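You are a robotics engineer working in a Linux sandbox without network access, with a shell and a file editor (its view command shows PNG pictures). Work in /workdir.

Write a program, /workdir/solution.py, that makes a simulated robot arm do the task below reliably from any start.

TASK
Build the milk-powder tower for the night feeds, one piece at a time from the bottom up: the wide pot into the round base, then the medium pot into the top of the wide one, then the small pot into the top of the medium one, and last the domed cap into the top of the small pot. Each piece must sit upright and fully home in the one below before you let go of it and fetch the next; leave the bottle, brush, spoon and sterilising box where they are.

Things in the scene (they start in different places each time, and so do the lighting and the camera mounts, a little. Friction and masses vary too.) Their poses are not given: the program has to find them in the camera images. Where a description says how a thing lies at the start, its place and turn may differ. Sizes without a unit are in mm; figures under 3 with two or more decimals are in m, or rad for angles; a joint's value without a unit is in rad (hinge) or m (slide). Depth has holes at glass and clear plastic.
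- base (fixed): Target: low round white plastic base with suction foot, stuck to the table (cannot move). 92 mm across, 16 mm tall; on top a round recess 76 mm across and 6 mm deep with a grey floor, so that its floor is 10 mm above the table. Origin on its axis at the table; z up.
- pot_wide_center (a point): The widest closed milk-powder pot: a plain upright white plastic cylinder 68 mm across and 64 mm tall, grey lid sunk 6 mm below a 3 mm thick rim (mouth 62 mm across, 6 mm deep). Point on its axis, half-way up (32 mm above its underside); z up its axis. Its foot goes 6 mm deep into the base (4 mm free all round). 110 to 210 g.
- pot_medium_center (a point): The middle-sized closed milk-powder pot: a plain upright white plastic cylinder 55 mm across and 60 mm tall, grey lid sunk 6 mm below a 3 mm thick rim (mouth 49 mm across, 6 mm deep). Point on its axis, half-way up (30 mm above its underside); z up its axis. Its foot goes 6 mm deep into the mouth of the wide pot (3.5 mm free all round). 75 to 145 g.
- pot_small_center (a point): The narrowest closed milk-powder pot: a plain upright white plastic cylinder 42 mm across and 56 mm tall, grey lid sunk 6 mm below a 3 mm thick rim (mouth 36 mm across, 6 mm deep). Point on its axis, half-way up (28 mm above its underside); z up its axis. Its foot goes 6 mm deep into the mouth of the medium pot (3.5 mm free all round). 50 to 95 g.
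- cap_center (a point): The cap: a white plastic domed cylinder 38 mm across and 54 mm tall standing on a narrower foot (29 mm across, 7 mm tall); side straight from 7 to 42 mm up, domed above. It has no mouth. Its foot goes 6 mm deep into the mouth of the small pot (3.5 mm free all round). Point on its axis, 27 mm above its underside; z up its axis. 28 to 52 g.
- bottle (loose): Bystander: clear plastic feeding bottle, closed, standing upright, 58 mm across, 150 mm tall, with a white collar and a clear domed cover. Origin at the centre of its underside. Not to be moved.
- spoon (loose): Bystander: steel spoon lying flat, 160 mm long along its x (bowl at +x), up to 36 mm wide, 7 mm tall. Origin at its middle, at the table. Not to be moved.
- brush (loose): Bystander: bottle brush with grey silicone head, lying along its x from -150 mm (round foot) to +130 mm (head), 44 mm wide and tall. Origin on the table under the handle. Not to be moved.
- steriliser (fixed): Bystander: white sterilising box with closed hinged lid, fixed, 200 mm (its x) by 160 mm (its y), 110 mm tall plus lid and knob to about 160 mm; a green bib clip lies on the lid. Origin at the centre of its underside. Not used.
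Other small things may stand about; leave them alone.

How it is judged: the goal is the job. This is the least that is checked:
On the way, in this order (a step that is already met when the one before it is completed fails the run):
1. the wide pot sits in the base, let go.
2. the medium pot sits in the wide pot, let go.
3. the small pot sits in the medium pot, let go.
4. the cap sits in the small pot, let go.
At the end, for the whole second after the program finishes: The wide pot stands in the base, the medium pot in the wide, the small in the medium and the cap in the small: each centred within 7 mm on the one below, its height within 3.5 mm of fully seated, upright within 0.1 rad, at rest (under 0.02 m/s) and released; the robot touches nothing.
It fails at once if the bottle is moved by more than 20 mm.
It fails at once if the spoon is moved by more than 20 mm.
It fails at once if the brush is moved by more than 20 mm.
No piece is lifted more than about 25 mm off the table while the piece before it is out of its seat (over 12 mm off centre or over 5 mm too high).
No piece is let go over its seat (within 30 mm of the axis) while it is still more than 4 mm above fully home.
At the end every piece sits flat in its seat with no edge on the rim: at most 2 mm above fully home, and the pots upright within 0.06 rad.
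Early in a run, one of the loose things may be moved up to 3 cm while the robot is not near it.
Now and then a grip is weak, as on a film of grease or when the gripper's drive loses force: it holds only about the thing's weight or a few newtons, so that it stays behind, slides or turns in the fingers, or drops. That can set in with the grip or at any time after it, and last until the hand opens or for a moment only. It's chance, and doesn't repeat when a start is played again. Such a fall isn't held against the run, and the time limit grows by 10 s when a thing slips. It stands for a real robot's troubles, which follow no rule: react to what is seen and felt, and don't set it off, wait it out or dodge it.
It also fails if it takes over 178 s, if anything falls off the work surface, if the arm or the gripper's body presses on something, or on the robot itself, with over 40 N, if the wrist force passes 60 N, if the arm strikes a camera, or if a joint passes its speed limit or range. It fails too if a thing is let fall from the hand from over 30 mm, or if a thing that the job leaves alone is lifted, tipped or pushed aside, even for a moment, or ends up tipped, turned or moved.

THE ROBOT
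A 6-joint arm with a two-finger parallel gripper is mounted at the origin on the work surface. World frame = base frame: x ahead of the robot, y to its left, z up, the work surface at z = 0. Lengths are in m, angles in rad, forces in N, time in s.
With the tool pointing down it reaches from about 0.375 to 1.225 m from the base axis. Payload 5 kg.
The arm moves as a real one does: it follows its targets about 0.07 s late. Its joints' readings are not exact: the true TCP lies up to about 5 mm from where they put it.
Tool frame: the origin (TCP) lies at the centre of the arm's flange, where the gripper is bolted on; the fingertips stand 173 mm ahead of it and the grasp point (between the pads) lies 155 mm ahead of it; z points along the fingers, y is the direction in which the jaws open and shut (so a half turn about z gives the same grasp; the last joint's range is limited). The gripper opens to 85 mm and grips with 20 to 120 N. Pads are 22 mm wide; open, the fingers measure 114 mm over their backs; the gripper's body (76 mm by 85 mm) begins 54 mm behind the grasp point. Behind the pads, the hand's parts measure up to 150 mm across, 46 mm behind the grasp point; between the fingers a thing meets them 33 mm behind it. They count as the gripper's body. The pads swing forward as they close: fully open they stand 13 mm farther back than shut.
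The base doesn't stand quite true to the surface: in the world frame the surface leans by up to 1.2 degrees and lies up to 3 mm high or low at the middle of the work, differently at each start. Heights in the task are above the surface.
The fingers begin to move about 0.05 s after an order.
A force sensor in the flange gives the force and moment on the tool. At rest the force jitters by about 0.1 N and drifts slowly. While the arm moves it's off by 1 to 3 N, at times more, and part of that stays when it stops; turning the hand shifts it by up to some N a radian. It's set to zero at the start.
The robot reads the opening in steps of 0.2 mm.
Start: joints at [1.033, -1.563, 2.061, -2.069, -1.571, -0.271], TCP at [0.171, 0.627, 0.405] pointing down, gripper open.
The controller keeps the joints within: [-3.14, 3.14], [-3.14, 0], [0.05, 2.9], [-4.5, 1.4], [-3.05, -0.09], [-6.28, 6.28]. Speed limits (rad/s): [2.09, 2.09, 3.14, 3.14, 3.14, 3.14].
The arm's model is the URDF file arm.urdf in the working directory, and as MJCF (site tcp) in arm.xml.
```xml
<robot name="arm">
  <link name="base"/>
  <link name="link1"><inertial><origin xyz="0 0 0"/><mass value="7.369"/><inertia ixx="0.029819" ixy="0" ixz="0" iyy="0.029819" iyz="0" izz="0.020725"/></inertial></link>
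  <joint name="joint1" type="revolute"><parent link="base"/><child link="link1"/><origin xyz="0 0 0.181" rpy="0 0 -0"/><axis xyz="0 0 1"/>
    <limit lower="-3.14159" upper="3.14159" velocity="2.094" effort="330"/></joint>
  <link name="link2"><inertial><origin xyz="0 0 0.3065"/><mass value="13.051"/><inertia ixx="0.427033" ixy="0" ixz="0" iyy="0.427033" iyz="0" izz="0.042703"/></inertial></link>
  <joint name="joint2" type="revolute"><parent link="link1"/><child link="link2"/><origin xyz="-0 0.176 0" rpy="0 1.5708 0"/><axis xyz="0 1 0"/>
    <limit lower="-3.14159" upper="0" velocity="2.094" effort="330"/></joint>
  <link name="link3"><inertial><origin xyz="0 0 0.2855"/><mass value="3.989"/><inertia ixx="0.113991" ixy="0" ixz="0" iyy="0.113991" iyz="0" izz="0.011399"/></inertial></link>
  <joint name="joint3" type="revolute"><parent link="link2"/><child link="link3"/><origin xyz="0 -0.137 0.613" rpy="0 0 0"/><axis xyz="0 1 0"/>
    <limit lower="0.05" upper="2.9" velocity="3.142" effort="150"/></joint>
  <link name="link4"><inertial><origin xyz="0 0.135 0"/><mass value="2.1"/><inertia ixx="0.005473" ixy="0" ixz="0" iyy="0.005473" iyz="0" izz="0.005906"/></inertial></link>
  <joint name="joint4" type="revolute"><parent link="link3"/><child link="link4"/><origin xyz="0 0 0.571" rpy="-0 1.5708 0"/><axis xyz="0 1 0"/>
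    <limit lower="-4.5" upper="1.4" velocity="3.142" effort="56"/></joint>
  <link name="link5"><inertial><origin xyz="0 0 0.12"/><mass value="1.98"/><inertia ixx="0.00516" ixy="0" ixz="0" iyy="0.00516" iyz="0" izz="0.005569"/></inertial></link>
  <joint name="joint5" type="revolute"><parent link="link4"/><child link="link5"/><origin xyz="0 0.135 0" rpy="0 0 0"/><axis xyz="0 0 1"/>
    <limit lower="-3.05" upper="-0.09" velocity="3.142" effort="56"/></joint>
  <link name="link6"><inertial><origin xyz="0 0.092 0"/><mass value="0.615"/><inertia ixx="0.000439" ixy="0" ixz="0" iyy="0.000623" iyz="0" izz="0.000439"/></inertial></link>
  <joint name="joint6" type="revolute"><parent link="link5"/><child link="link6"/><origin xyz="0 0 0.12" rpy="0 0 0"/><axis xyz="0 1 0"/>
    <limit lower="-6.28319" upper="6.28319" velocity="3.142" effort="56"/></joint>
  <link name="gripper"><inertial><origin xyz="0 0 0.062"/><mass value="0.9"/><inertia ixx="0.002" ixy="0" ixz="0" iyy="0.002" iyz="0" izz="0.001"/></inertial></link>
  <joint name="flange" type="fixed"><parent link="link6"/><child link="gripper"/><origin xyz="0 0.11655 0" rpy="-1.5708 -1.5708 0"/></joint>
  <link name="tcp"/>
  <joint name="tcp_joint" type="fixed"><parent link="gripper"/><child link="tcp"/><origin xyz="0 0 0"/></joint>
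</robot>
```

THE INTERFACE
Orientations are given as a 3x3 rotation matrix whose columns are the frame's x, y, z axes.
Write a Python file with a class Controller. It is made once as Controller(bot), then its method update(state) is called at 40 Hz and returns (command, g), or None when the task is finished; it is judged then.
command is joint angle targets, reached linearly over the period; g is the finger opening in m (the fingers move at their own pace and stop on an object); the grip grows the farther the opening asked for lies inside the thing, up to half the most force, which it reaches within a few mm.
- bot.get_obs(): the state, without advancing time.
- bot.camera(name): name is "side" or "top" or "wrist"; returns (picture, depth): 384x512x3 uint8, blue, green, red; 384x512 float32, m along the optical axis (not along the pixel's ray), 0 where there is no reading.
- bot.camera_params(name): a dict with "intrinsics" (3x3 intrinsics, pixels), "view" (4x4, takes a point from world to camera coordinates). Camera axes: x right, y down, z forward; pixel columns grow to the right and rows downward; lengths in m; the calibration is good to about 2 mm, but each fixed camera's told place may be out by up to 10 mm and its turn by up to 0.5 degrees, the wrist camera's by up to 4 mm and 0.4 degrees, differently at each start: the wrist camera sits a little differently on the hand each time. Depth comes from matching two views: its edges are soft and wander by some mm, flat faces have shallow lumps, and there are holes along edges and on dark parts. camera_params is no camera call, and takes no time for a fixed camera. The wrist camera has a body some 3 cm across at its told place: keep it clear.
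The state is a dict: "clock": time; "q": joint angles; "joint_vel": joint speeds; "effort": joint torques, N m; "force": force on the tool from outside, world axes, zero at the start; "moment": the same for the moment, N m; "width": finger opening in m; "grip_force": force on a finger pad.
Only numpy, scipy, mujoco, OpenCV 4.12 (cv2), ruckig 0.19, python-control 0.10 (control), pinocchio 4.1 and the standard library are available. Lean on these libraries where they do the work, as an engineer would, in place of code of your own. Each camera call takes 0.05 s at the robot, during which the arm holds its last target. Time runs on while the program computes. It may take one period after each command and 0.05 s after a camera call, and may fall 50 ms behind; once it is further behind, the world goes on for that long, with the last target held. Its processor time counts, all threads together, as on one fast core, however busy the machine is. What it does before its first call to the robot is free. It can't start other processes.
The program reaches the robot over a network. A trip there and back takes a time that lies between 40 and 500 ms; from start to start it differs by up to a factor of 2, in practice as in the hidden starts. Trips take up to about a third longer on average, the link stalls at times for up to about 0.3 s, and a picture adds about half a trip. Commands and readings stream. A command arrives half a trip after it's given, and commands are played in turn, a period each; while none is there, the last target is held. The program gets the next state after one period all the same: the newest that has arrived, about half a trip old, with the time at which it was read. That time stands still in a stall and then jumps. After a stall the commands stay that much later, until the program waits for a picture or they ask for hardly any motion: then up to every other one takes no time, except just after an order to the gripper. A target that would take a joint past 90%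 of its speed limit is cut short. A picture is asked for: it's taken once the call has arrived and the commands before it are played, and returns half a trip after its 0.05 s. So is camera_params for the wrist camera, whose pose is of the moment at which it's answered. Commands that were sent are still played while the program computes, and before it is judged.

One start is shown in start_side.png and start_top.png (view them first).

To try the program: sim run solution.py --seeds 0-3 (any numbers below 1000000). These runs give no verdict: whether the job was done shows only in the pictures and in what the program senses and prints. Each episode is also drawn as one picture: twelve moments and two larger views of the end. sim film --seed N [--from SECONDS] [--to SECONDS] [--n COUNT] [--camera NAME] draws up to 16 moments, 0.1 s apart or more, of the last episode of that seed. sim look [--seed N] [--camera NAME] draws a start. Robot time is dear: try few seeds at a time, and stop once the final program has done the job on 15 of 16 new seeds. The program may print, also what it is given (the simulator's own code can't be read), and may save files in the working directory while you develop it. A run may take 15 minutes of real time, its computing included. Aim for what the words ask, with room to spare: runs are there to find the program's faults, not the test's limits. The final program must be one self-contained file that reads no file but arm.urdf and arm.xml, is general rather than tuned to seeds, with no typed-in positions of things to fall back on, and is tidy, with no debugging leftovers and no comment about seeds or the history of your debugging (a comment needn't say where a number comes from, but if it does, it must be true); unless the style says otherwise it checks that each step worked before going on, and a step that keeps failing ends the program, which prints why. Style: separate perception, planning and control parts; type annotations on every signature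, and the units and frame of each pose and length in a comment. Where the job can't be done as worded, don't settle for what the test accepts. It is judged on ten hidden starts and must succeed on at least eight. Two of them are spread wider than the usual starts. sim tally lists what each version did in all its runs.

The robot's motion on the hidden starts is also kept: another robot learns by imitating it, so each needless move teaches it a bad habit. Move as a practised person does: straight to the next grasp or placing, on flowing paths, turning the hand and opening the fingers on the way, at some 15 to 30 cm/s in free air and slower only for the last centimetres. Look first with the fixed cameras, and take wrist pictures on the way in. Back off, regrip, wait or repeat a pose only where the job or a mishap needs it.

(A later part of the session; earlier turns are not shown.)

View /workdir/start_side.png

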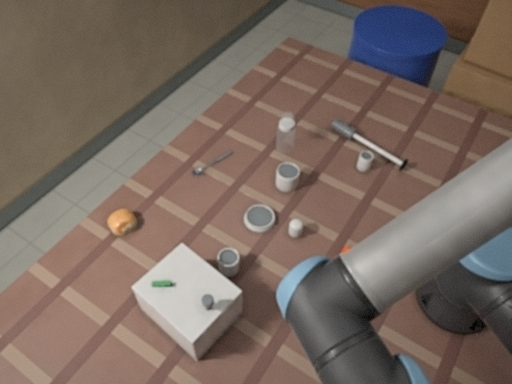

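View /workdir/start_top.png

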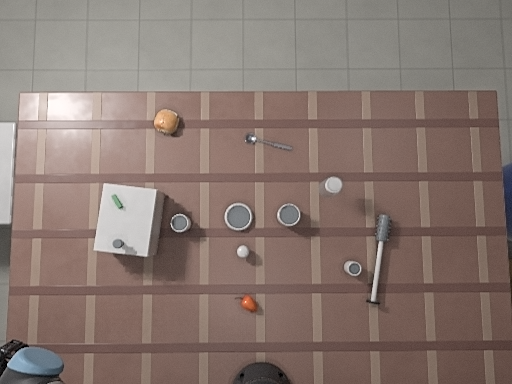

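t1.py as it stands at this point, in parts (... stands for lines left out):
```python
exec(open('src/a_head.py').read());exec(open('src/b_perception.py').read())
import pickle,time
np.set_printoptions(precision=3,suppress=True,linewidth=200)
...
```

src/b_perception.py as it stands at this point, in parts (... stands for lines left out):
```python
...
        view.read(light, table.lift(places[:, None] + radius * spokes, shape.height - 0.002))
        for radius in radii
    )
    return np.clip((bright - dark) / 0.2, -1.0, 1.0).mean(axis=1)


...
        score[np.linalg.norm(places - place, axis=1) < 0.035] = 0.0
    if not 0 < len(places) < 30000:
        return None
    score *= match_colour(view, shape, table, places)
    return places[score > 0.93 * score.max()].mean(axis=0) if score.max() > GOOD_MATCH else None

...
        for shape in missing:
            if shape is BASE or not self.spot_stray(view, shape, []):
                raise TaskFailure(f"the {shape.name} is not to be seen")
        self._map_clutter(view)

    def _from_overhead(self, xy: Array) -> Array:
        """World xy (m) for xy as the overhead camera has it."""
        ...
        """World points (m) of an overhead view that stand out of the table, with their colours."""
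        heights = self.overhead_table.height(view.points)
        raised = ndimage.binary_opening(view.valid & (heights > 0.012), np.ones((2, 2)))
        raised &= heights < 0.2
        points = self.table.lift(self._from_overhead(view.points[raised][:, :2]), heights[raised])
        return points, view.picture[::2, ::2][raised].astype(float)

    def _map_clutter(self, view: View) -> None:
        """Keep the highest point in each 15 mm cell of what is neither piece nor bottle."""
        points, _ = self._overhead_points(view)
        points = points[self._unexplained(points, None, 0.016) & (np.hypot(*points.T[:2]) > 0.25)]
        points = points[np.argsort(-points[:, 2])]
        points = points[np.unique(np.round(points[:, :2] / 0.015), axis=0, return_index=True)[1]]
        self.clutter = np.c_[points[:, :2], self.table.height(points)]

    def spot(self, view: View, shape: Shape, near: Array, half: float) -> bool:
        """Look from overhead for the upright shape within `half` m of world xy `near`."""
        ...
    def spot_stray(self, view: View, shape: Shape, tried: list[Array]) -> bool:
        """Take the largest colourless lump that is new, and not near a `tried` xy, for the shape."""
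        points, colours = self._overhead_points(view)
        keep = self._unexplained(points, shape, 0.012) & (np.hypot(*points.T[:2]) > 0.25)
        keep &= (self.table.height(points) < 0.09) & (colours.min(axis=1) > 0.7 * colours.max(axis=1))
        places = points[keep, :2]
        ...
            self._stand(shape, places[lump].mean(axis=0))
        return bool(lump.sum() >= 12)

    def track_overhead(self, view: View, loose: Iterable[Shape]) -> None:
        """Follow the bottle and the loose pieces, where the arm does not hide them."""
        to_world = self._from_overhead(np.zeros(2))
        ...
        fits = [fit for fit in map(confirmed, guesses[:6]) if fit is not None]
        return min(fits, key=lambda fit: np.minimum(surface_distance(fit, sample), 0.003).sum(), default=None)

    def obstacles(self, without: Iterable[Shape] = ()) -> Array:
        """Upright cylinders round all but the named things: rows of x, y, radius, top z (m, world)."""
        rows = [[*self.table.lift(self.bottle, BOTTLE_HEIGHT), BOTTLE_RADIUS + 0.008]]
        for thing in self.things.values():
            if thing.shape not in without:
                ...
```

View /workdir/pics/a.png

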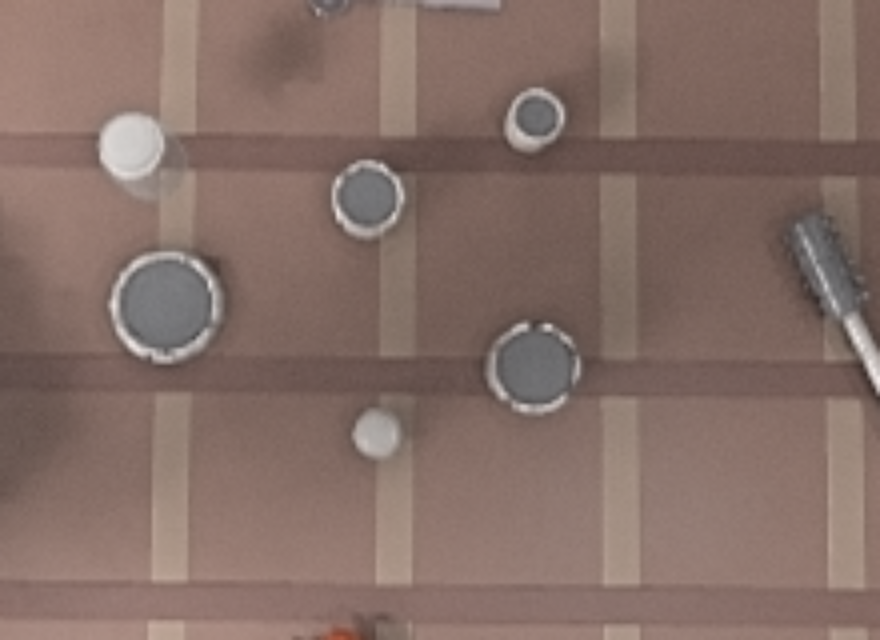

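```bash
cd /workdir; python - <<'E'
s=open('src/b_perception.py').read()
s=s.replace("return np.clip((bright - dark) / 0.2, -1.0, 1.0).mean(axis=1)","return np.clip((bright - dark) / 0.2, 0.0, 1.0).mean(axis=1)")
s=s.replace("score *= match_colour(view, shape, table, places)","score *= 0.2 + 0.8 * match_colour(view, shape, table, places)")
s=s.replace("""        raised &= heights < 0.2
""","""        raised &= ~ndimage.binary_dilation(view.valid & (heights > 0.22), iterations=3)  # the arm
""")
s=s.replace("""        points = points[self._unexplained(points, None, 0.016) & (np.hypot(*points.T[:2]) > 0.25)]
        points = points[np.argsort(-points[:, 2])]
        points = points[np.unique(np.round(points[:, :2] / 0.015), axis=0, return_index=True)[1]]
        self.clutter = np.c_[points[:, :2], self.table.height(points)]
""","""        self.clutter = self._cells(points[self._unexplained(points, None, 0.024)])
""")
s=s.replace('''    def _map_clutter(self, view: View) -> None:
        """Keep the highest point in each 15 mm cell of what is neither piece nor bottle."""
        points, _ = self._overhead_points(view)
        self.clutter = self._cells(points[self._unexplained(points, None, 0.024)])
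''','''    def _cells(self, points: Array) -> Array:
        """Rows of x, y and height (m): the highest of the world points in each 15 mm cell."""
        points = points[np.argsort(-points[:, 2])]
        points = points[np.unique(np.round(points[:, :2] / 0.015) @ [1, 1j], return_index=True)[1]]
        return np.c_[points[:, :2], self.table.height(points)]
''')
s=s.replace("        self._map_clutter(view)\n","        points, _ = self._overhead_points(view)\n        self.clutter = self._cells(points[self._unexplained(points, None, 0.024)])\n")
s=s.replace("""        raised &= ~ndimage""","""        raised &= np.hypot(view.points[..., 0], view.points[..., 1]) > 0.25  # the arm's pedestal
        raised &= ~ndimage""")
s=s.replace("self._unexplained(points, shape, 0.012) & (np.hypot(*points.T[:2]) > 0.25)","self._unexplained(points, shape, 0.012)")
s=s.replace('''    def obstacles(self, without: Iterable[Shape] = ()) -> Array:
        """Upright cylinders round all but the named things: rows of x, y, radius, top z (m, world)."""
''','''    def neighbours(self, view: View, hand: Array, shape: Shape) -> Array:
        """Obstacles (see `obstacles`) for all that a wrist view shows standing round the shape."""
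        mask = self._beyond_hand(view, hand) & (self.table.height(view.points) > 0.012)
        mask[mask] = surface_distance(self.things[shape], view.points[mask]) > 0.012
        cells = self._cells(view.points[ndimage.binary_erosion(mask, iterations=2)])
        return np.c_[cells[:, :2], np.full(len(cells), 0.006), self.table.lift(cells[:, :2], cells[:, 2])[:, 2]]

    def obstacles(self, without: Iterable[Shape] = ()) -> Array:
        """Upright cylinders round all but the named things: rows of x, y, radius, top z (m, world)."""
''')
open('src/b_perception.py','w').write(s)
E
cat > src/c_planning.py <<'E'
# ======================================================================================
# Planning
# ======================================================================================

CRUISE_SPEED = 0.28  # m/s
TURN_SPEED = 1.3  # rad/s
CORNER_ACCELERATION = 0.9  # m/s^2
CLEARANCE = 0.030  # m wanted round the hand in free motion
NEAREST_REACH, FARTHEST_REACH = 0.38, 1.0  # m from the base axis
PICK_HOVER = 0.050  # m from the top of a piece up to the grasp point, for the wrist picture
PLACE_HOVER = 0.046  # m from a carried piece down to where it will stand, for the wrist picture
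WITHDRAWAL = 0.040  # m of straight travel that takes the fingertips off a piece


def opening_for(shape: Shape) -> float:
    """Finger opening (m) with which to come at the shape and leave it."""
    return min(FULL_OPENING, 2 * shape.radius + 0.026)


def hand_balls(opening: float, held: Optional[Thing] = None) -> Array:
    """Balls that cover the hand and what it holds: rows of x, y, z, radius (m, hand frame)."""
    balls = [
        (0.0, 0.0, -0.120, 0.045), (0.0, 0.0, -0.185, 0.055), (0.0, 0.0, -0.260, 0.070),
        (0.083, 0.015, -0.124, 0.028), (0.055, 0.010, -0.140, 0.028),  # wrist camera and mount
    ]
    for side in (-1, 1):
        balls += [
            (0.0, side * (opening / 2 + 0.004), 0.004, 0.013),
            (0.0, side * (opening / 2 + 0.008), -0.016, 0.016),
            (0.0, side * (0.040 + 0.15 * opening), -0.046, 0.024),
            (0.018, side * 0.021, -0.072, 0.026), (-0.018, side * 0.021, -0.072, 0.026),
        ]
    if held is not None:
        balls.append((*held.centre, np.hypot(held.shape.radius, held.shape.height / 2)))
    return np.array(balls)


def ball_gaps(rotations: Array, positions: Array, balls: Array, obstacles: Array) -> Array:
    """Gap (m) from each ball to the nearest obstacle, for n hand poses: shape (n, balls)."""
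    centres = (np.einsum("nij,bj->nbi", rotations, balls[:, :3]) + positions[:, None]).reshape(-1, 3)
    low, high = centres.min(axis=0) - 0.15, centres.max(axis=0) + 0.15
    near = (obstacles[:, :2] > low[:2]).all(axis=1) & (obstacles[:, :2] < high[:2]).all(axis=1)
    obstacles = obstacles[near & (obstacles[:, 3] > low[2])]
    beside = cdist(centres[:, :2], obstacles[:, :2]) - obstacles[:, 2]
    above = centres[:, 2:] - obstacles[:, 3]
    squared = np.maximum(beside, 0.0) ** 2 + np.maximum(above, 0.0) ** 2
    return np.sqrt(squared.min(axis=1, initial=1.0)).reshape(len(positions), -1) - balls[:, 3]


def best_pose(poses: list[Array], now: Array, balls: Array, obstacles: Array) -> Array:
    """The hand pose that best trades room round the hand against turning from the pose `now`."""
    stack = np.array(poses)
    gaps = ball_gaps(stack[:, :3, :3], stack[:, :3, 3], balls, obstacles)
    crowding = ((np.maximum(CLEARANCE - gaps, 0.0) / 0.014) ** 2).sum(axis=1)
    crowding += 50.0 * (gaps.min(axis=1) < 0.0)
    turning = Rotation.from_matrix(stack[:, :3, :3] @ now[:3, :3].T).magnitude()
    # The last joint's angle follows the hand's heading, so headings that wind it up cost more.
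    heading = np.arctan2(now[1, 1], now[0, 1])
    return poses[int(np.argmin(crowding + turning))]


def spins(pose: Array, point: Array, axis: Array) -> list[Array]:
    """The pose turned in steps of 7.5 degrees about the world axis through `point` (m)."""
    rotations = turn(np.radians(np.arange(-172.5, 180, 7.5))[:, None] * axis)
    return [make_pose(r @ pose[:3, :3], point + r @ (pose[:3, 3] - point)) for r in rotations]


def plan_grasp(thing: Thing, now: Array, obstacles: Array) -> Array:
    """Hand pose for taking a standing piece from above."""
    point = thing.at(thing.shape.grasp_height)
    pose = make_pose(swing(now[:3, 2], -thing.axis) @ now[:3, :3], point)
    return best_pose(spins(pose, point, thing.axis), now, hand_balls(opening_for(thing.shape)), obstacles)


def plan_fallen_grasp(thing: Thing, up: Array, now: Array, obstacles: Array) -> Array:
    """Hand pose for a fallen piece: leant so that a quarter turn leans it as far the other way."""
    shape = thing.shape
    tipped = angle_between(thing.axis, up)
    if tipped > 2.6:  # on its head: any jaw direction will do to lay it on its side
        jaws = [r @ across(thing.axis)[0] for r in turn(np.arange(24)[:, None] * np.pi / 12 * thing.axis)]
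        point = thing.at(0.020)
    else:
        jaws, point = [unit(np.cross(thing.axis, up))], thing.at(shape.grasp_height + 0.002)
    poses = []
    for jaw, share, side in product(jaws, (0.4, 0.5, 0.6), (-1, 1)):
        approach = -turn(-share * min(tipped, np.pi / 2) * jaw) @ up
        approach = unit(approach - (approach @ jaw) * jaw)
        rim_depth = max((point - thing.at(h)) @ approach for h in (0.0, shape.height))
        rim_depth += shape.radius * np.linalg.norm(np.cross(approach, thing.axis))
        rotation = np.c_[np.cross(side * jaw, approach), side * jaw, approach]
        poses.append(make_pose(rotation, point - approach * max(0.0, rim_depth - 0.027)))
    return best_pose(poses, now, hand_balls(opening_for(shape)), obstacles)


def carry_pose(held: Thing, now: Array, target: Thing) -> Array:
    """The hand pose, turned least from `now`, that brings `held` (hand frame) to `target`."""
    rotation = swing(now[:3, :3] @ held.axis, target.axis) @ now[:3, :3]
    return make_pose(rotation, target.foot - rotation @ held.foot)


def plan_placing(held: Thing, now: Array, target: Thing, obstacles: Array) -> Array:
    """Hand pose that stands `held` (hand frame) at `target`, with room to open the fingers."""
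    poses = spins(carry_pose(held, now, target), target.foot, target.axis)
    return best_pose(poses, now, hand_balls(opening_for(held.shape)), obstacles)


def plan_setting_down(held: Thing, now: Array, table: Plane, obstacles: Array) -> Thing:
    """A free place on the table for `held` (hand frame): upright, or on its side if upended."""
    piece, shape = held.moved(now), held.shape
    axis, rise = table.up, np.zeros(3)
    if angle_between(piece.axis, table.up) > 2.6:
        axis = unit(np.cross(now[:3, 1], table.up))
        axis *= -np.sign(axis @ now[:3, 2])
        rise = shape.radius * table.up - axis * shape.height / 2
    places = square_grid(piece.centre[:2], 0.2, 0.02).reshape(-1, 2)
    places = places[np.abs(np.linalg.norm(places, axis=1) - 0.6) < 0.18]
    pose = carry_pose(held, now, Thing(shape, rise, axis))
    gaps = ball_gaps(
        np.tile(pose[:3, :3], (len(places), 1, 1)), table.lift(places) + pose[:3, 3],
        hand_balls(opening_for(shape), held), obstacles,
    ).min(axis=1)
    cost = np.linalg.norm(places - piece.centre[:2], axis=1) + 10 * np.maximum(CLEARANCE - gaps, 0.0)
    return Thing(shape, table.lift(places[cost.argmin()]) + rise, axis)


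def fingers_clear_rim(held: Thing) -> bool:
    """Whether `held` (hand frame) sits so that it can be seated with the hand clear of the rim."""
    tips = np.array([[x, 0.0, 0.016] for x in (-PAD_HALF_WIDTH, PAD_HALF_WIDTH)])
    lowest = ((tips - held.foot) @ held.axis).min()
    return bool(lowest > RECESS + 0.002) and angle_between(held.axis, -Z_AXIS) < 0.35


def bezier(controls: Array, count: int) -> Array:
    """`count` points along the Bezier curves with control points (..., k, 3), m."""
    degree, t = controls.shape[-2] - 1, np.linspace(0.0, 1.0, count)[:, None]
    k = np.arange(degree + 1)
    return (np.array([comb(degree, i) for i in k]) * t**k * (1 - t) ** (degree - k)) @ controls


def eased_progress(points: Array) -> Array:
    """0 to 1 along the points by distance, with a gentle start and end."""
    distance = np.r_[0.0, np.cumsum(np.linalg.norm(np.diff(points, axis=0), axis=1) + 1e-9)]
    share = distance / distance[-1]
    return share**2 * (3 - 2 * share)


class Path:
    """A hand motion in the world: a straight lead-in, a curve that takes the turn, a straight end."""

    def __init__(self, start: Array, controls: Array, goal: Array, end_speed: float) -> None:
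        """`start` and `goal` are poses, `controls` the curve's Bezier points (m), `end_speed` m/s."""
        curve = bezier(controls, 200)
        lead_in = np.linspace(start[:3, 3], curve[0], 40)[:-1]
        lead_out = np.linspace(curve[-1], goal[:3, 3], 40)[1:]
        points = np.vstack([lead_in, curve, lead_out])
        progress = np.r_[np.zeros(39), eased_progress(curve), np.ones(39)]
        distance = np.r_[0.0, np.cumsum(np.linalg.norm(np.diff(points, axis=0), axis=1) + 1e-9)]
        stations = np.linspace(0.0, distance[-1], max(int(distance[-1] / 0.001), 20))
        self.points = np.stack([np.interp(stations, distance, column) for column in points.T], axis=1)
        self.progress = np.interp(stations, distance, progress)
        self.rotation = start[:3, :3]
        self.twist = Rotation.from_matrix(goal[:3, :3] @ start[:3, :3].T).as_rotvec()

        step = stations[1]
        curvature = np.linalg.norm(np.gradient(np.gradient(self.points, axis=0), axis=0), axis=1) / step**2
        speed = np.minimum(CRUISE_SPEED, np.sqrt(CORNER_ACCELERATION / np.clip(curvature, 1e-6, 150.0)))
        speed = np.minimum(speed, end_speed + 4.0 * np.maximum(stations[::-1] - 0.006, 0.0))
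        turning = np.linalg.norm(self.twist) * np.gradient(self.progress) / step  # rad/m
        speed = np.minimum(speed, TURN_SPEED / np.maximum(turning, 1e-6))
        # Speed may change by no more than a steady acceleration allows.
        apart = np.abs(stations - stations[:, None])
        speed = np.sqrt((speed**2 + 1.2 * apart).min(axis=1))
        self.times = np.r_[0.0, np.cumsum(step / ndimage.gaussian_filter1d(speed, 4.0)[1:])]  # s

    def at(self, time: float) -> tuple[Array, float]:
        """The hand pose, and the share of the turn done, `time` s along the path at full pace."""
        share = float(np.interp(time, self.times, self.progress))
        position = np.array([np.interp(time, self.times, column) for column in self.points.T])
        return make_pose(turn(share * self.twist) @ self.rotation, position), share


def plan_line(start: Array, goal: Array, end_speed: float = CRUISE_SPEED) -> Path:
    """A straight move between hand poses; `end_speed` in m/s."""
    return Path(start, np.array([start[:3, 3], goal[:3, 3]]), goal, end_speed)


def plan_descent(start: Array, goal: Array, direction: Array, straight: float, end_speed: float) -> Path:
    """Line up on the way to `goal`, arriving along `direction` for the last `straight` m."""
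    origin, end = start[:3, 3], goal[:3, 3]
    travel = (end - origin) @ direction
    entry = end - direction * min(straight, max(travel - 0.005, 0.0))
    handle = direction * max((entry - origin) @ direction, 0.005) / 2
    return Path(start, np.array([origin, origin + handle / 3, entry - handle, entry]), goal, end_speed)


def plan_transit(start: Array, goal: Array, lead: Array, balls: Array, obstacles: Array) -> Path:
    """The shortest of a family of arcs that keeps clear, after a straight `lead` (m, world)."""
    origin, end = start[:3, 3] + lead, goal[:3, 3]
    span = end - origin
    sideways = np.array([-span[1], span[0], 0.0]) / max(np.hypot(*span[:2]), 1e-6)
    leaving = unit(lead) if lead.any() else np.zeros(3)
    handle = min(0.04, 0.25 * np.linalg.norm(span))
    family = []
    for swerve, first, second, steep in product(
        (0.0, -0.08, 0.08, -0.17, 0.17, -0.3, 0.3), (0.0, 0.05, 0.12, 0.22), (0.0, 0.05, 0.12, 0.22), (0.0, 1.0)
    ):
        early = origin + 0.3 * span + swerve * sideways + (first + handle) * Z_AXIS
        late = origin + 0.7 * span + swerve * sideways + (second + handle) * Z_AXIS
        out = origin + handle * leaving + steep * max(early[2] - origin[2] - handle, 0.0) * Z_AXIS
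        back = end + max(handle, steep * (late[2] - end[2])) * Z_AXIS
        family.append([origin, out, early, late, back, end])
    controls = np.array(family)
    curves = bezier(controls, 28)
    lengths = np.linalg.norm(np.diff(curves, axis=1), axis=2).sum(axis=1)
    twist = Rotation.from_matrix(goal[:3, :3] @ start[:3, :3].T).as_rotvec()
    best, best_cost, best_gap = controls[0], np.inf, 0.0
    for index in np.argsort(lengths):
        if lengths[index] >= best_cost:
            break
        points = curves[index]
        rotations = turn(eased_progress(points)[:, None] * twist) @ start[:3, :3]
        gaps = ball_gaps(rotations, points, balls, obstacles).min(axis=1)
        gaps = np.minimum(gaps, np.hypot(*points.T[:2]) - NEAREST_REACH + CLEARANCE)
        # Near its ends a path can only be asked to open up the gap that it has there.
        wanted = np.minimum(
            gaps[0] + 0.2 * np.linalg.norm(points - origin, axis=1),
            gaps[-1] + 0.2 * np.linalg.norm(points - end, axis=1),
        ).clip(max=CLEARANCE)
        cost = lengths[index] + 20.0 * (wanted - gaps).max()
        if cost < best_cost:
            best, best_cost, best_gap = controls[index], cost, gaps.min() - min(gaps[0], gaps[-1], 0.0)
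    if best_gap < -0.005:
        raise TaskFailure("no clear path for the hand")
    return Path(start, best, goal, CRUISE_SPEED)


E
cat > src/d_control.py <<'E'
# ======================================================================================
# Control
# ======================================================================================

Steps = Generator[None, None, Any]  # yields once per control period

JOINT_LOW = np.array([-3.14, -3.14, 0.05, -4.5, -3.05, -6.28])  # rad
JOINT_HIGH = np.array([3.14, 0.0, 2.9, 1.4, -0.09, 6.28])  # rad
JOINT_STEP = 0.75 * PERIOD * np.array([2.09, 2.09, 3.14, 3.14, 3.14, 3.14])  # rad per period
SQUEEZE = 0.007  # m by which the asked opening lies inside a carried piece
EASE = 0.0007  # m by which a firm grip is opened so that the piece would slide rather than jam
TOUCH_FORCE, JAM_FORCE = 3.0, 15.0  # N, upward
PRESS = 0.0002  # m past first contact
ATTEMPTS = 6  # per piece


class Arm:
    """Kinematics between joint angles (rad) and the hand pose (world)."""

    def __init__(self) -> None:
        self.model = mujoco.MjModel.from_xml_path("arm.xml")
        self.data = mujoco.MjData(self.model)
        self.site = self.model.site("tcp").id

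    def hand(self, q: Array) -> Array:
        """The hand pose at joint angles `q`."""
        self.data.qpos[:] = q
        mujoco.mj_kinematics(self.model, self.data)
        rotation = self.data.site_xmat[self.site].reshape(3, 3)
        return make_pose(rotation, self.data.site_xpos[self.site] + GRASP_REACH * rotation[:, 2])

    def solve(self, pose: Array, q: Array) -> Array:
        """Joint angles near `q` for the hand pose, by Newton steps."""
        jacobian = np.zeros((6, 6))
        for _ in range(12):
            now = self.hand(q)
            twist = Rotation.from_matrix(pose[:3, :3] @ now[:3, :3].T).as_rotvec()
            error = np.r_[pose[:3, 3] - now[:3, 3], twist]
            if np.abs(error).max() < 1e-5:
                if np.all((q > JOINT_LOW) & (q < JOINT_HIGH)):
                    return q
                break
            mujoco.mj_comPos(self.model, self.data)
            body = self.model.site_bodyid[self.site]
            mujoco.mj_jac(self.model, self.data, jacobian[:3], jacobian[3:], now[:3, 3].copy(), body)
            q = q + np.linalg.solve(jacobian, error)
        raise TaskFailure(f"the hand cannot reach {np.round(pose[:3, 3], 3)} m")


class Robot:
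    """Streams targets to the arm and the fingers, and takes pictures."""

    def __init__(self, bot: Any) -> None:
        self.arm = Arm()
        self.bot = bot
        self.state: State = bot.get_obs()
        self.q = np.array(self.state["q"])  # joint targets, rad
        self.opening = FULL_OPENING  # finger target, m
        self.pose = self.arm.hand(self.q)  # hand target, world
        wrist = bot.camera_params("wrist")
        self.wrist_intrinsics = np.array(wrist["intrinsics"])
        self.wrist_mount = np.linalg.inv(self.pose) @ np.linalg.inv(wrist["view"])  # camera to hand
        self.mount_checked = False

    def look_overhead(self) -> View:
        """A picture from the overhead camera, once the motion ordered so far is done."""
        picture, depth = self.bot.camera("top")
        self.state = self.bot.get_obs()
        told = self.bot.camera_params("top")
        return View(picture, depth, np.array(told["intrinsics"]), np.linalg.inv(told["view"]))

    def look_wrist(self) -> View:
        """A wrist picture; the first, with open fingers, also corrects the camera's told place."""
        picture, depth = self.bot.camera("wrist")
        self.state = self.bot.get_obs()
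        if not self.mount_checked:
            local = View(picture, depth, self.wrist_intrinsics, self.wrist_mount)
            self.wrist_mount[:3, 3] -= pad_offset(local.points[local.valid], self.opening)
            self.mount_checked = True
        return View(picture, depth, self.wrist_intrinsics, self.pose @ self.wrist_mount)

    def follow(
        self, path: Path, opening: Optional[float] = None, stop: Optional[Callable[[], bool]] = None
    ) -> Steps:
        """Run the path, going over to `opening` (m) on its curve; brake and return False on `stop`."""
        first_opening = self.opening
        timer, goal, output = ruckig.Ruckig(1, PERIOD), ruckig.InputParameter(1), ruckig.OutputParameter(1)
        goal.target_position = [path.times[-1]]
        goal.max_velocity, goal.max_acceleration, goal.max_jerk = [1.0], [3.5], [25.0]
        stopped, result = False, ruckig.Result.Working
        while result == ruckig.Result.Working:
            if not stopped and stop is not None and stop():
                stopped, goal.control_interface = True, ruckig.ControlInterface.Velocity
                goal.max_acceleration, goal.max_jerk = [5.0], [60.0]
            result = timer.update(goal, output)
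            output.pass_to_input(goal)
            self.pose, share = path.at(output.new_position[0])
            if opening is not None and not stopped:
                self.opening = first_opening + share * (opening - first_opening)
            target = self.arm.solve(self.pose, self.q)
            for remaining in range(int(np.max(np.abs(target - self.q) / JOINT_STEP)) + 1, 0, -1):
                self.q = self.q + (target - self.q) / remaining
                yield
        return not stopped

    def fingers(self, opening: float) -> Steps:
        """Move the fingers to `opening` (m) with the arm at rest."""
        periods = int(abs(opening - self.opening) / (0.11 * PERIOD)) + 1
        for value in np.r_[np.linspace(self.opening, opening, periods + 1)[1:], opening, opening]:
            self.opening = float(value)
            yield

    def wait_for(self, condition: Callable[[], bool], patience: float) -> Steps:
        """Hold still until the condition is met or `patience` s have passed; says which."""
        deadline = self.state["clock"] + patience
        while not condition() and self.state["clock"] < deadline:
            yield
        return condition()


class Builder:
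    """The task: fetch and seat each piece in turn, checking every step and mending mishaps."""

    def __init__(self, robot: Robot) -> None:
        self.robot = robot
        self.parked = robot.pose  # hand pose that leaves the overhead view free
        self.scene = Scene(robot.look_overhead())
        self.built = 1  # how many parts of TOWER stand in place
        self.lead = np.zeros(3)  # m, world: straight travel owed before the next transit curves

    def run(self) -> Steps:
        """Build the whole tower, or raise TaskFailure."""
        attempts = dict.fromkeys(TOWER, 0)
        while self.built < len(TOWER):
            shape = TOWER[self.built]
            attempts[shape] += 1
            if attempts[shape] > ATTEMPTS:
                raise TaskFailure(f"the {shape.name} is still not seated after {ATTEMPTS} tries")
            try:
                yield from self.stack(shape)
                if self.built == len(TOWER):
                    yield from self.check_tower()
            except Mishap as mishap:
                print(f"{self.robot.state['clock']:.1f} s: {mishap}")
                yield from self.take_stock(shape)

    def stack(self, shape: Shape) -> Steps:
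        """One try at the piece: seat it or, if it has fallen over, stand it up again."""
        scene = self.scene
        held = yield from self.pick(shape)
        if fingers_clear_rim(held):
            yield from self.seat(held)
        else:
            yield from self.set_down(held)

    # ---- moving about ----

    def travel(self, goal: Array, opening: float) -> Steps:
        """Take the empty hand to the pose, setting the opening (m) on the way."""
        robot = self.robot
        balls = hand_balls(max(opening, robot.opening))
        path = plan_transit(robot.pose, goal, self.lead, balls, self.scene.obstacles())
        self.lead = np.zeros(3)
        yield from robot.follow(path, opening)

    def carry(self, held: Thing, goal: Array) -> Steps:
        """Take `held` (hand frame) to the hand pose; a Mishap if it is lost on the way."""
        robot, shape = self.robot, held.shape
        balls = hand_balls(2 * shape.radius, held)
        path = plan_transit(robot.pose, goal, self.lead, balls, self.scene.obstacles([shape]))
        self.lead = np.zeros(3)

        def lost() -> bool:
            """Whether the fingers have shut past the piece; until then, note where it is."""
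            if not self.is_empty(shape):
                self.scene.things[shape] = held.moved(robot.arm.hand(robot.state["q"]))
            return self.is_empty(shape)

        if not (yield from robot.follow(path, stop=lost)):
            raise self.dropped(shape)

    def is_empty(self, shape: Shape) -> bool:
        """Whether the squeezing fingers meet nothing."""
        state = self.robot.state
        return state["width"] < 2 * shape.radius - SQUEEZE + 0.0015 and state["grip_force"] < 3.0

    def dropped(self, shape: Shape) -> Mishap:
        """Note that the piece is somewhere under where it was last held."""
        self.scene.expect_fallen(shape)
        return Mishap(f"the {shape.name} slipped out of the fingers")

    # ---- finding and picking ----

    def plan_pick(self, shape: Shape, also: Optional[Array] = None) -> Array:
        """Hand pose for grasping the piece as last seen; `also` holds further obstacles."""
        scene, thing = self.scene, self.scene.things[shape]
        obstacles = scene.obstacles([shape])
        if also is not None:
            obstacles = np.vstack([obstacles, also])
        if angle_between(thing.axis, scene.table.up) < 0.45:
            return plan_grasp(thing, self.robot.pose, obstacles)
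        return plan_fallen_grasp(thing, scene.table.up, self.robot.pose, obstacles)

    def look_at(self, shape: Shape) -> Optional[View]:
        """Measure the piece from where the hand is; the view if it was found."""
        scene, pose = self.scene, self.robot.pose
        view = self.robot.look_wrist()
        scene.track_wrist(view)
        found = scene.measure_upright(view, pose, shape, scene.table)
        return view if found or scene.measure_any_way_up(view, pose, shape) else None

    def pick(self, shape: Shape) -> Steps:
        """Grasp the piece after a look on the way in; returns it in the hand frame."""
        robot, scene = self.robot, self.scene
        standoff = PICK_HOVER + shape.height - shape.grasp_height
        grasp = self.plan_pick(shape)
        for _ in range(4):
            hover = shifted(grasp, -standoff * grasp[:3, 2])
            if not self.lines_up(grasp):
                yield from self.travel(hover, opening_for(shape))
            view = self.look_at(shape)
            if view is None:
                raise Mishap(f"the {shape.name} is not where it was")
            grasp = self.plan_pick(shape, scene.neighbours(view, robot.pose, shape))
            if self.lines_up(grasp):
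                break
        else:
            raise Mishap(f"the {shape.name} does not lie still")
        path = plan_descent(robot.pose, grasp, grasp[:3, 2], WITHDRAWAL, 0.06)
        resting = robot.state["force"]
        self.lead = -WITHDRAWAL * grasp[:3, 2]
        if not (yield from robot.follow(
            path, opening_for(shape), stop=lambda: np.linalg.norm(robot.state["force"] - resting) > JAM_FORCE
        )):
            raise Mishap(f"the fingers met something on the way to the {shape.name}")

        yield from robot.fingers(2 * shape.radius - SQUEEZE)
        scene.track_overhead(robot.look_overhead(), TOWER[self.built + 1:])
        gripped = yield from robot.wait_for(lambda: robot.state["grip_force"] > 25.0, 0.6)
        if not gripped or abs(robot.state["width"] - 2 * shape.radius) > 0.004:
            yield from robot.fingers(opening_for(shape))
            raise Mishap(f"the grip on the {shape.name} did not take")
        self.lead = 0.8 * WITHDRAWAL * scene.table.up
        return scene.things[shape].moved(np.linalg.inv(robot.pose))

    def lines_up(self, grasp: Array) -> bool:
        """Whether the hand hovers so that it can go on to the grasp pose in one descent."""
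        offset = transform(np.linalg.inv(grasp), self.robot.pose[:3, 3])
        twist = Rotation.from_matrix(grasp[:3, :3].T @ self.robot.pose[:3, :3]).magnitude()
        return bool(np.hypot(*offset[:2]) < 0.055 and -0.13 < offset[2] < -0.058 and twist < 0.55)

    # ---- placing ----

    def look_in_hand(self, held: Thing) -> tuple[View, Thing]:
        """A wrist view, and the carried piece as it now sits in the hand frame."""
        robot = self.robot
        view = robot.look_wrist()
        seen = self.scene.measure_held(view, robot.pose, held)
        if seen is None and (self.is_empty(held.shape) or robot.state["grip_force"] < 1.0):
            raise self.dropped(held.shape)
        return view, seen or held

    def lower(self, held: Thing, target: Thing) -> Steps:
        """Lower `held` (hand frame) onto `target` till it touches; returns it as then seen."""
        robot, up = self.robot, self.scene.table.up
        resting = robot.state["force"]

        def push() -> float:
            """Upward force (N) on the hand since the hover."""
            return float((robot.state["force"] - resting) @ up)

        eased = robot.state["width"] + EASE if robot.state["grip_force"] > 45.0 else robot.opening
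        goal = shifted(carry_pose(held, robot.pose, target), -PRESS * up)
        path = plan_descent(robot.pose, goal, -up, 0.018, 0.022)
        yield from robot.follow(path, eased, stop=lambda: push() > JAM_FORCE)
        for _ in range(3):
            _, held = self.look_in_hand(held)
            gap = (held.moved(robot.pose).centre - target.centre) @ up
            if push() > TOUCH_FORCE or (gap < 0.0008 and robot.state["grip_force"] < 8.0):
                break
            step = np.clip(gap, 0.0, RECESS) + 0.0004
            yield from robot.follow(plan_line(robot.pose, shifted(robot.pose, -step * up), 0.01))
        return held

    def let_go(self, held: Thing) -> Steps:
        """Open the fingers on `held` (hand frame), which stands on something."""
        robot, shape = self.robot, held.shape
        self.scene.things[shape] = held.moved(robot.pose)
        yield from robot.fingers(opening_for(shape))
        self.lead = -WITHDRAWAL * robot.pose[:3, 2]

    def seat(self, held: Thing) -> Steps:
        """Carry `held` (hand frame) to the tower, seat it, and let go once it is seen to be home."""
        robot, scene, shape = self.robot, self.scene, held.shape
        below, up = TOWER[self.built - 1], scene.table.up

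        def home() -> Thing:
            """Where the piece belongs, by the latest sight of the part below."""
            return Thing(shape, scene.things[below].at(below.floor), scene.things[below].axis)

        pose = plan_placing(held, robot.pose, home(), scene.obstacles(TOWER[: self.built + 1]))
        yield from self.carry(held, shifted(pose, PLACE_HOVER * up))
        for _ in range(3):
            view, held = self.look_in_hand(held)
            scene.track_wrist(view)
            if not scene.measure_upright(view, robot.pose, below, scene.level_of(self.built - 1)):
                yield from self.set_down(held)
                raise Mishap(f"the {below.name} is not in its place")
            if not fingers_clear_rim(held):
                break
            hover = shifted(carry_pose(held, robot.pose, home()), PLACE_HOVER * up)
            if angle_between(hover[:3, 2], robot.pose[:3, 2]) > 0.1 or hover[2, 3] > robot.pose[2, 3] + 0.02:
                yield from robot.follow(plan_line(robot.pose, hover))
                continue
            held = yield from self.lower(held, home())
            if is_home(held.moved(robot.pose), scene.things[below]):
                yield from self.let_go(held)
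                self.built += 1
                return
            print(f"{robot.state['clock']:.1f} s: the {shape.name} did not go home")
            yield from robot.fingers(2 * shape.radius - SQUEEZE)
            yield from robot.follow(plan_line(robot.pose, shifted(robot.pose, (PLACE_HOVER - RECESS) * up)))
        yield from self.set_down(held)

    def set_down(self, held: Thing) -> Steps:
        """Stand `held` (hand frame) on a free part of the table, to be grasped afresh."""
        robot, scene, shape = self.robot, self.scene, held.shape
        print(f"{robot.state['clock']:.1f} s: setting the {shape.name} down to take it afresh")
        target = plan_setting_down(held, robot.pose, scene.table, scene.obstacles([shape]))
        for _ in range(3):
            hover = shifted(carry_pose(held, robot.pose, target), PLACE_HOVER * scene.table.up)
            yield from self.carry(held, hover)
            view, held = self.look_in_hand(held)
            if angle_between(held.moved(robot.pose).axis, target.axis) < 0.1:
                break
        scene.track_wrist(view)
        rise = scene.table.height(target.centre)
        rise -= shape.height / 2 if target.axis @ scene.table.up > 0.5 else shape.radius
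        held = yield from self.lower(held, Thing(shape, target.foot - rise * scene.table.up, target.axis))
        yield from self.let_go(held)

    # ---- checking and mending ----

    def inspect(self, shape: Shape) -> Steps:
        """Hover over where the piece should be and measure it; says whether it was found."""
        robot, scene = self.robot, self.scene
        thing, up = scene.things[shape], scene.table.up
        standing = Thing(shape, thing.centre - up * shape.height / 2, up)
        grasp = plan_grasp(standing, robot.pose, scene.obstacles(TOWER[1 : self.built] + (shape,)))
        hover = shifted(grasp, (PICK_HOVER + shape.height - shape.grasp_height) * up)
        while ball_gaps(hover[None, :3, :3], hover[None, :3, 3], hand_balls(FULL_OPENING), scene.obstacles()).min() < 0.015:
            hover = shifted(hover, 0.01 * up)
        yield from self.travel(hover, opening_for(shape))
        return self.look_at(shape) is not None

    def find(self, shape: Shape) -> Steps:
        """Find the piece with the wrist camera, led by the overhead one if it has strayed."""
        robot, scene = self.robot, self.scene
        tried: list[Array] = []
        for _ in range(4):
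            if (yield from self.inspect(shape)):
                return
            if tried:
                tried.append(scene.things[shape].foot[:2])
            for parked in (False, True):
                if parked:
                    yield from self.travel(self.parked, robot.opening)
                view = robot.look_overhead()
                if scene.spot_stray(view, shape, tried):
                    break
            else:
                break
            tried = tried or [np.zeros(2)]
        raise TaskFailure(f"the {shape.name} cannot be found")

    def check_tower(self) -> Steps:
        """Look at the top of the tower, and strike off the pieces that are out of their seats."""
        things = self.scene.things
        while self.built > 1:
            shape, below = TOWER[self.built - 1], TOWER[self.built - 2]
            yield from self.find(shape)
            if is_home(things[shape], things[below]):
                return
            print(f"{self.robot.state['clock']:.1f} s: the {shape.name} is out of its seat")
            self.built -= 1

    def take_stock(self, shape: Shape) -> Steps:
        """After a mishap with the piece, find it, and check the tower if it was within reach."""
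        things = self.scene.things
        near_tower = np.linalg.norm((things[shape].centre - things[BASE].foot)[:2]) < 0.08
        yield from self.find(shape)
        if is_home(things[shape], things[TOWER[self.built - 1]]):
            self.built += 1
        elif near_tower and self.scene.table.height(things[shape].centre) < 0.04:
            yield from self.check_tower()


class Controller:
    """Entry point: steps the builder once per control period."""

    def __init__(self, bot: Any) -> None:
        self.robot = Robot(bot)
        self.steps = self.job()

    def job(self) -> Steps:
        """The whole job, reporting how it ended."""
        try:
            yield from Builder(self.robot).run()
            print("The tower is built.")
        except TaskFailure as failure:
            print(f"Stopped: {failure}.")

    def update(self, state: State) -> Optional[tuple[Array, float]]:
        """Joint targets (rad) and finger opening (m) for this period, or None when finished."""
        self.robot.state = state
        try:
            next(self.steps)
        except StopIteration:
            return None
        return self.robot.q, self.robot.opening
E
python - <<'E'
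s=open('/workdir/src/b_perception.py').read()
s=s.replace('''    def track_overhead(''','''    def expect_fallen(self, shape: Shape) -> None:
        """Guess that the piece came down under where it was last held."""
        self._stand(shape, self.things[shape].centre[:2])

    def level_of(self, storey: int) -> Plane:
        """The plane on which part number `storey` of the tower stands."""
        return Plane(self.table.point + self.table.up * sum(s.floor for s in TOWER[:storey]), self.table.up)

    def track_overhead(''')
open('/workdir/src/b_perception.py','w').write(s)
s=open('/workdir/src/c_planning.py').read()
s=s.replace('''    # The last joint's angle follows the hand's heading, so headings that wind it up cost more.
    heading = np.arctan2(now[1, 1], now[0, 1])
''','')
open('/workdir/src/c_planning.py','w').write(s)
E
cat > src/z_debug.py <<'E'


# ---------------- development harness (not part of the solution) ----------------
import pickle, time, os
np.set_printoptions(precision=1, suppress=True, linewidth=200)
LOG={'ticks':[],'pics':[]}
_C=Controller
class Bot:
    def __init__(s,b): s.b=b; s.r=None
    def get_obs(s): return s.b.get_obs()
    def camera_params(s,n):
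        p=s.b.camera_params(n);LOG[n]=p;return p
    def camera(s,n):
        o=s.b.camera(n);LOG['pics'].append(dict(name=n,im=o[0],z=o[1],pose=s.r.pose.copy(),o=s.b.get_obs(),tick=len(LOG['ticks'])));return o
def now(): return f"{R.state['clock']:5.1f}"
_fq=fit_quality
Q=[]
def fit_quality(*a):
    q=_fq(*a);Q.append(round(float(q),2));return q
def qs():
    o=list(Q);Q.clear();return o
_mu=Scene.measure_upright
def mu(s,view,hand,shape,level):
    b=s.things[shape];r=_mu(s,view,hand,shape,level)
    if VERB or not r: print(now(),'upright',shape.name,r,qs(),'moved',(s.things[shape].foot-b.foot)*1e3,'lvl %.1f'%(level.height(s.things[shape].foot)*1e3),'bottle',s.bottle*1e3)
    qs();return r
Scene.measure_upright=mu
_ma=Scene.measure_any_way_up
def ma(s,view,hand,shape):
    b=s.things[shape];r=_ma(s,view,hand,shape);t=s.things[shape]
    if VERB or shape is not CAP or not r or s.table.height(t.foot)<.15: print(now(),'anyway',shape.name,r,qs(),'moved',(t.centre-b.centre)*1e3,'tilt %.1f'%np.degrees(angle_between(t.axis,s.table.up)))
    qs();return r
Scene.measure_any_way_up=ma
_mh=Scene.measure_held
def mh(s,view,hand,e):
    r=_mh(s,view,hand,e)
    if VERB or r is None or np.linalg.norm(r.foot-e.foot)>.0025: print(now(),'held',e.shape.name,qs(),None if r is None else ((r.foot-e.foot)*1e3,r.foot*1e3,round(np.degrees(angle_between(r.axis,-Z_AXIS)),1)),'F',R.state['force'],'grip %.0f w %.1f'%(R.state['grip_force'],R.state['width']*1e3))
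    qs();return r
Scene.measure_held=mh
_ih=is_home
HOME=[]
def is_home(p,b):
    a=out_of_seat(p,b);HOME.append('%.1f/%.1f/%.1f'%(a[0]*1e3,a[1]*1e3,np.degrees(a[2])));return _ih(p,b)
GAP=[]
_pt=plan_transit
def plan_transit(start,goal,lead,balls,obs):
    p=_pt(start,goal,lead,balls,obs);P=np.array([p.at(t)[0] for t in np.linspace(0,p.times[-1],40)])
    GAP.append('%.0f'%(ball_gaps(P[8:,:3,:3],P[8:,:3,3],balls,obs).min()*1e3)+'@%.0f°'%np.degrees(np.linalg.norm(p.twist)));return p
class Controller(_C):
    def __init__(s,bot):
        global R
        b=Bot(bot);super().__init__(b);b.r=R=s.robot;s.fault=None
    def update(s,st):
        try: o=super().update(st)
        except Exception:
            import traceback;traceback.print_exc();print(traceback.format_exc());o=None
        if o is None:
            LOG['mount']=R.wrist_mount;n=f'/workdir/data/run_{int(time.time()*10)%1000000}_{os.getpid()}.pkl';pickle.dump(LOG,open(n,'wb'))
            print('home',*HOME,'| gaps',*GAP,'| npics',len(LOG['pics']),n[9:]);return None
        o=inject(s,st,o)
        LOG['ticks'].append((st,R.pose.copy(),o[1]));return o
def inject(s,st,o): return o
VERB=True
E
cat > build.sh <<'E'
cd /workdir; cat src/a_head.py src/b_perception.py src/c_planning.py src/d_control.py > solution.py; cat solution.py src/z_debug.py > dev.py
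E
sh build.sh; sim run dev.py --seeds 0-1
```

```text
seed 0: ran (44.63 s, 1.57 s of it while the program computed)
  peaks (forces smoothed over 0.04 s; joint_speed as a share of its limit): {'wrist_N': 16.27, 'joint_speed': 0.29}
  printed:
      4.5 upright wide pot True [0.98] moved [-2.6 -3.3  6.2] lvl 0.0 bottle [465.1  16.1]
      8.2 held wide pot [0.99] (array([-0.3, -0. ,  1. ]), array([-0.3, -0. , 45. ]), np.float64(0.0)) F [  8.5 -12.1  -1.1] grip 67 w 66.1
      8.2 upright base True [0.94] moved [-3.7 -4.1  6.4] lvl -0.2 bottle [465.1  16.1]
      9.8 held wide pot [0.94] (array([-0. ,  0. , -0.3]), array([-0.3,  0. , 44.7]), np.float64(0.1)) F [  8.1 -12.7  -0.8] grip 32 w 66.9
     10.6 held wide pot [0.94] (array([ 0.1, -0.1, -0. ]), array([-0.2, -0.1, 44.7]), np.float64(0.1)) F [  6.8 -11.7   6.6] grip 32 w 66.9
     12.6 upright medium pot True [0.98] moved [-5.3 -2.8  0.2] lvl 0.0 bottle [465.1  16.1]
     16.2 held medium pot [0.99] (array([-0.2, -0.1,  0.9]), array([-0.2, -0.1, 40.9]), np.float64(0.2)) F [  8.3 -12.1  -1. ] grip 63 w 53.5
     16.2 upright wide pot True [0.96] moved [ 0.4 -0.   1. ] lvl 0.1 bottle [470.1  16.1]
     17.9 held medium pot [0.92] (array([ 0. ,  0. , -0.2]), array([-0.2, -0.1, 40.6]), np.float64(0.1)) F [  7.7 -12.2  -1.8] grip 24 w 54.3
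     18.6 held medium pot [0.92] (array([ 0.1, -0.2,  0. ]), array([-0.1, -0.3, 40.7]), np.float64(0.1)) F [  7.5 -12.1   1.2] grip 25 w 54.3
     19.3 held medium pot [0.92] (array([-0.3,  0.2,  0. ]), array([-0.4, -0.1, 40.7]), np.float64(0.3)) F [  6.6 -11.3   6.7] grip 25 w 54.3
     22.7 upright small pot True [0.98] moved [ 0.8 -0.7 -0.4] lvl -0.1 bottle [470.1  16.1]
     27.9 held small pot [0.99] (array([-0.1, -0.2,  0.7]), array([-0.1, -0.2, 37.7]), np.float64(0.4)) F [  7.9 -12.4  -0.4] grip 61 w 40.6
     27.9 upright medium pot True [0.97] moved [0.6 0.  0.7] lvl 0.1 bottle [470.1  11.1]
     29.7 held small pot [0.9] (array([ 0.2, -0. , -0.2]), array([ 0.1, -0.2, 37.5]), np.float64(0.3)) F [  7.7 -11.9   1. ] grip 23 w 41.3
     30.6 held small pot [0.89] (array([ 0.,  0., -0.]), array([ 0.1, -0.1, 37.4]), np.float64(0.2)) F [  6.7 -11.    6.5] grip 23 w 41.3
     33.9 upright cap True [0.97] moved [ 1.4  3.2 -0.6] lvl -0.2 bottle [470.1  11.1]
     38.6 held cap [0.98] (array([-0.1, -0.1,  0.7]), array([-0.1, -0.1, 34.7]), np.float64(0.5)) F [  8.3 -12.1  -0.4] grip 60 w 36.2
     38.6 upright small pot True [0.96] moved [0.1 0.3 0.7] lvl 0.1 bottle [470.1  11.1]
     40.3 held cap [0.92] (array([ 0. , -0.1, -0.2]), array([-0.1, -0.2, 34.5]), np.float64(0.5)) F [  8.3 -12.3  -0.8] grip 22 w 36.9
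     41.0 held cap [0.93] (array([-0.3,  0.1,  0. ]), array([-0.4, -0.1, 34.5]), np.float64(0.3)) F [  7.4 -11.4   2.9] grip 23 w 36.9
     42.5 upright cap False [0.0] moved [0. 0. 0.] lvl 171.9 bottle [465.1  16.1]
     42.5 anyway cap True [0.97] moved [-0.3  0.2  0.2] tilt 0.9
    The tower is built.
    home 0.1/-0.4/0.0 0.2/-0.8/0.1 0.2/-0.3/0.3 0.3/-0.5/0.6 0.4/-0.3/0.9 | gaps 24@83° 16@0° 12@0° 29@0° 25@0° 33@0° 21@1° 34@0° 4@0° | npics 23 data/run_209186_4873.pkl
seed 1: ran (42.28 s, 1.72 s of it while the program computed)
  peaks (forces smoothed over 0.04 s; joint_speed as a share of its limit): {'wrist_N': 16.06, 'joint_speed': 0.36}
  printed:
      3.9 upright wide pot True [0.98] moved [  9.4 -15.7   2.3] lvl -0.1 bottle [ 450.2 -129.8]
      7.4 held wide pot [0.99] (array([-0.1, -0.2,  1.1]), array([-0.1, -0.2, 45.1]), np.float64(0.0)) F [-0.  -0.  -0.8] grip 67 w 66.3
      7.4 upright base True [0.94] moved [ 11.9 -16.6   4. ] lvl -0.2 bottle [ 450.2 -129.8]
      8.9 held wide pot [0.94] (array([ 0.2,  0.1, -0.3]), array([ 0.1, -0.1, 44.7]), np.float64(0.2)) F [ 0.2  0.3 -0.8] grip 22 w 67.0
      9.6 held wide pot [0.94] (array([ 0.1, -0.1, -0. ]), array([ 0.2, -0.2, 44.7]), np.float64(0.2)) F [ 0.   0.5 -0.5] grip 22 w 67.0
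     10.2 held wide pot [0.94] (array([-0.2,  0. , -0. ]), array([ 0. , -0.2, 44.7]), np.float64(0.2)) F [-1.4  0.7  5.2] grip 23 w 67.0
     12.8 upright medium pot True [0.98] moved [  9.6 -16.6  -1.1] lvl -0.2 bottle [ 460.2 -149.8]
     16.6 held medium pot [0.99] (array([-0.3, -0.1,  0.7]), array([-0.3, -0.1, 40.7]), np.float64(0.1)) F [-9.9  1.9 -0.8] grip 30 w 53.8
     16.6 upright wide pot True [0.95] moved [0.8 0.5 0.9] lvl -0.1 bottle [ 460.2 -149.8]
     18.1 held medium pot [0.92] (array([ 0.1, -0.1, -0. ]), array([-0.2, -0.2, 40.7]), np.float64(0.1)) F [-9.9  1.8 -0.6] grip 30 w 53.8
     18.7 held medium pot [0.92] (array([-0.1, -0.2, -0. ]), array([-0.3, -0.4, 40.6]), np.float64(0.3)) F [-10.7   2.1   2.7] grip 30 w 53.8
     21.4 upright small pot True [0.98] moved [-1.8  3.9  0.8] lvl -0.1 bottle [ 460.2 -149.8]
     25.6 held small pot [0.99] (array([-0.4, -0.4,  0.9]), array([-0.4, -0.4, 37.9]), np.float64(0.5)) F [-9.7  1.9 -0.6] grip 61 w 40.7
     25.6 upright medium pot True [0.97] moved [-0.  -0.1  0.6] lvl -0.3 bottle [ 455.2 -149.8]
     27.2 held small pot [0.91] (array([ 0.3,  0.1, -0.2]), array([-0.2, -0.3, 37.7]), np.float64(0.2)) F [-9.7  1.6 -0.7] grip 26 w 41.5
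     27.8 held small pot [0.91] (array([-0., -0.,  0.]), array([-0.2, -0.3, 37.7]), np.float64(0.0)) F [-10.6   1.8   2.6] grip 27 w 41.5
     31.0 upright cap True [0.97] moved [-2.5  6.4  0.9] lvl -0.2 bottle [ 455.2 -149.8]
     35.6 held cap [0.98] (array([-0.3,  0.2,  1. ]), array([-0.3,  0.2, 35. ]), np.float64(0.5)) F [-10.3   1.6   0.1] grip 60 w 36.2
     35.6 upright small pot True [0.97] moved [-0.  -0.3  0.7] lvl -0.3 bottle [ 455.2 -149.8]
     37.1 held cap [0.93] (array([ 0. , -0.3, -0.1]), array([-0.3, -0.1, 35. ]), np.float64(0.4)) F [-9.9  1.3  0.2] grip 22 w 36.9
     37.7 held cap [0.93] (array([-0. ,  0.2, -0.1]), array([-0.3,  0.1, 34.9]), np.float64(0.5)) F [-10.1   1.4   1. ] grip 22 w 36.9
     38.4 held cap [0.94] (array([-0.1, -0.1, -0. ]), array([-0.4,  0. , 34.9]), np.float64(0.7)) F [-10.6   1.7   4.8] grip 23 w 36.9
     40.0 upright cap False [0.0] moved [0. 0. 0.] lvl 171.3 bottle [ 455.2 -149.8]
     40.0 anyway cap True [0.98] moved [0.2 0.3 0.3] tilt 1.0
    The tower is built.
    home 0.1/-0.8/0.2 0.3/-0.5/0.4 0.3/-0.4/0.5 0.2/-0.8/0.6 0.1/-0.5/1.0 | gaps 33@1° 24@1° 19@90° 11@0° 21@0° 33@0° 23@1° 34@1° 4@1° | npics 24 data/run_209178_4875.pkl
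seed 0 drawn, picture: /workdir/pics/film_12_0.png
seed 1 drawn, picture: /workdir/pics/film_12_1.png
2 run
```

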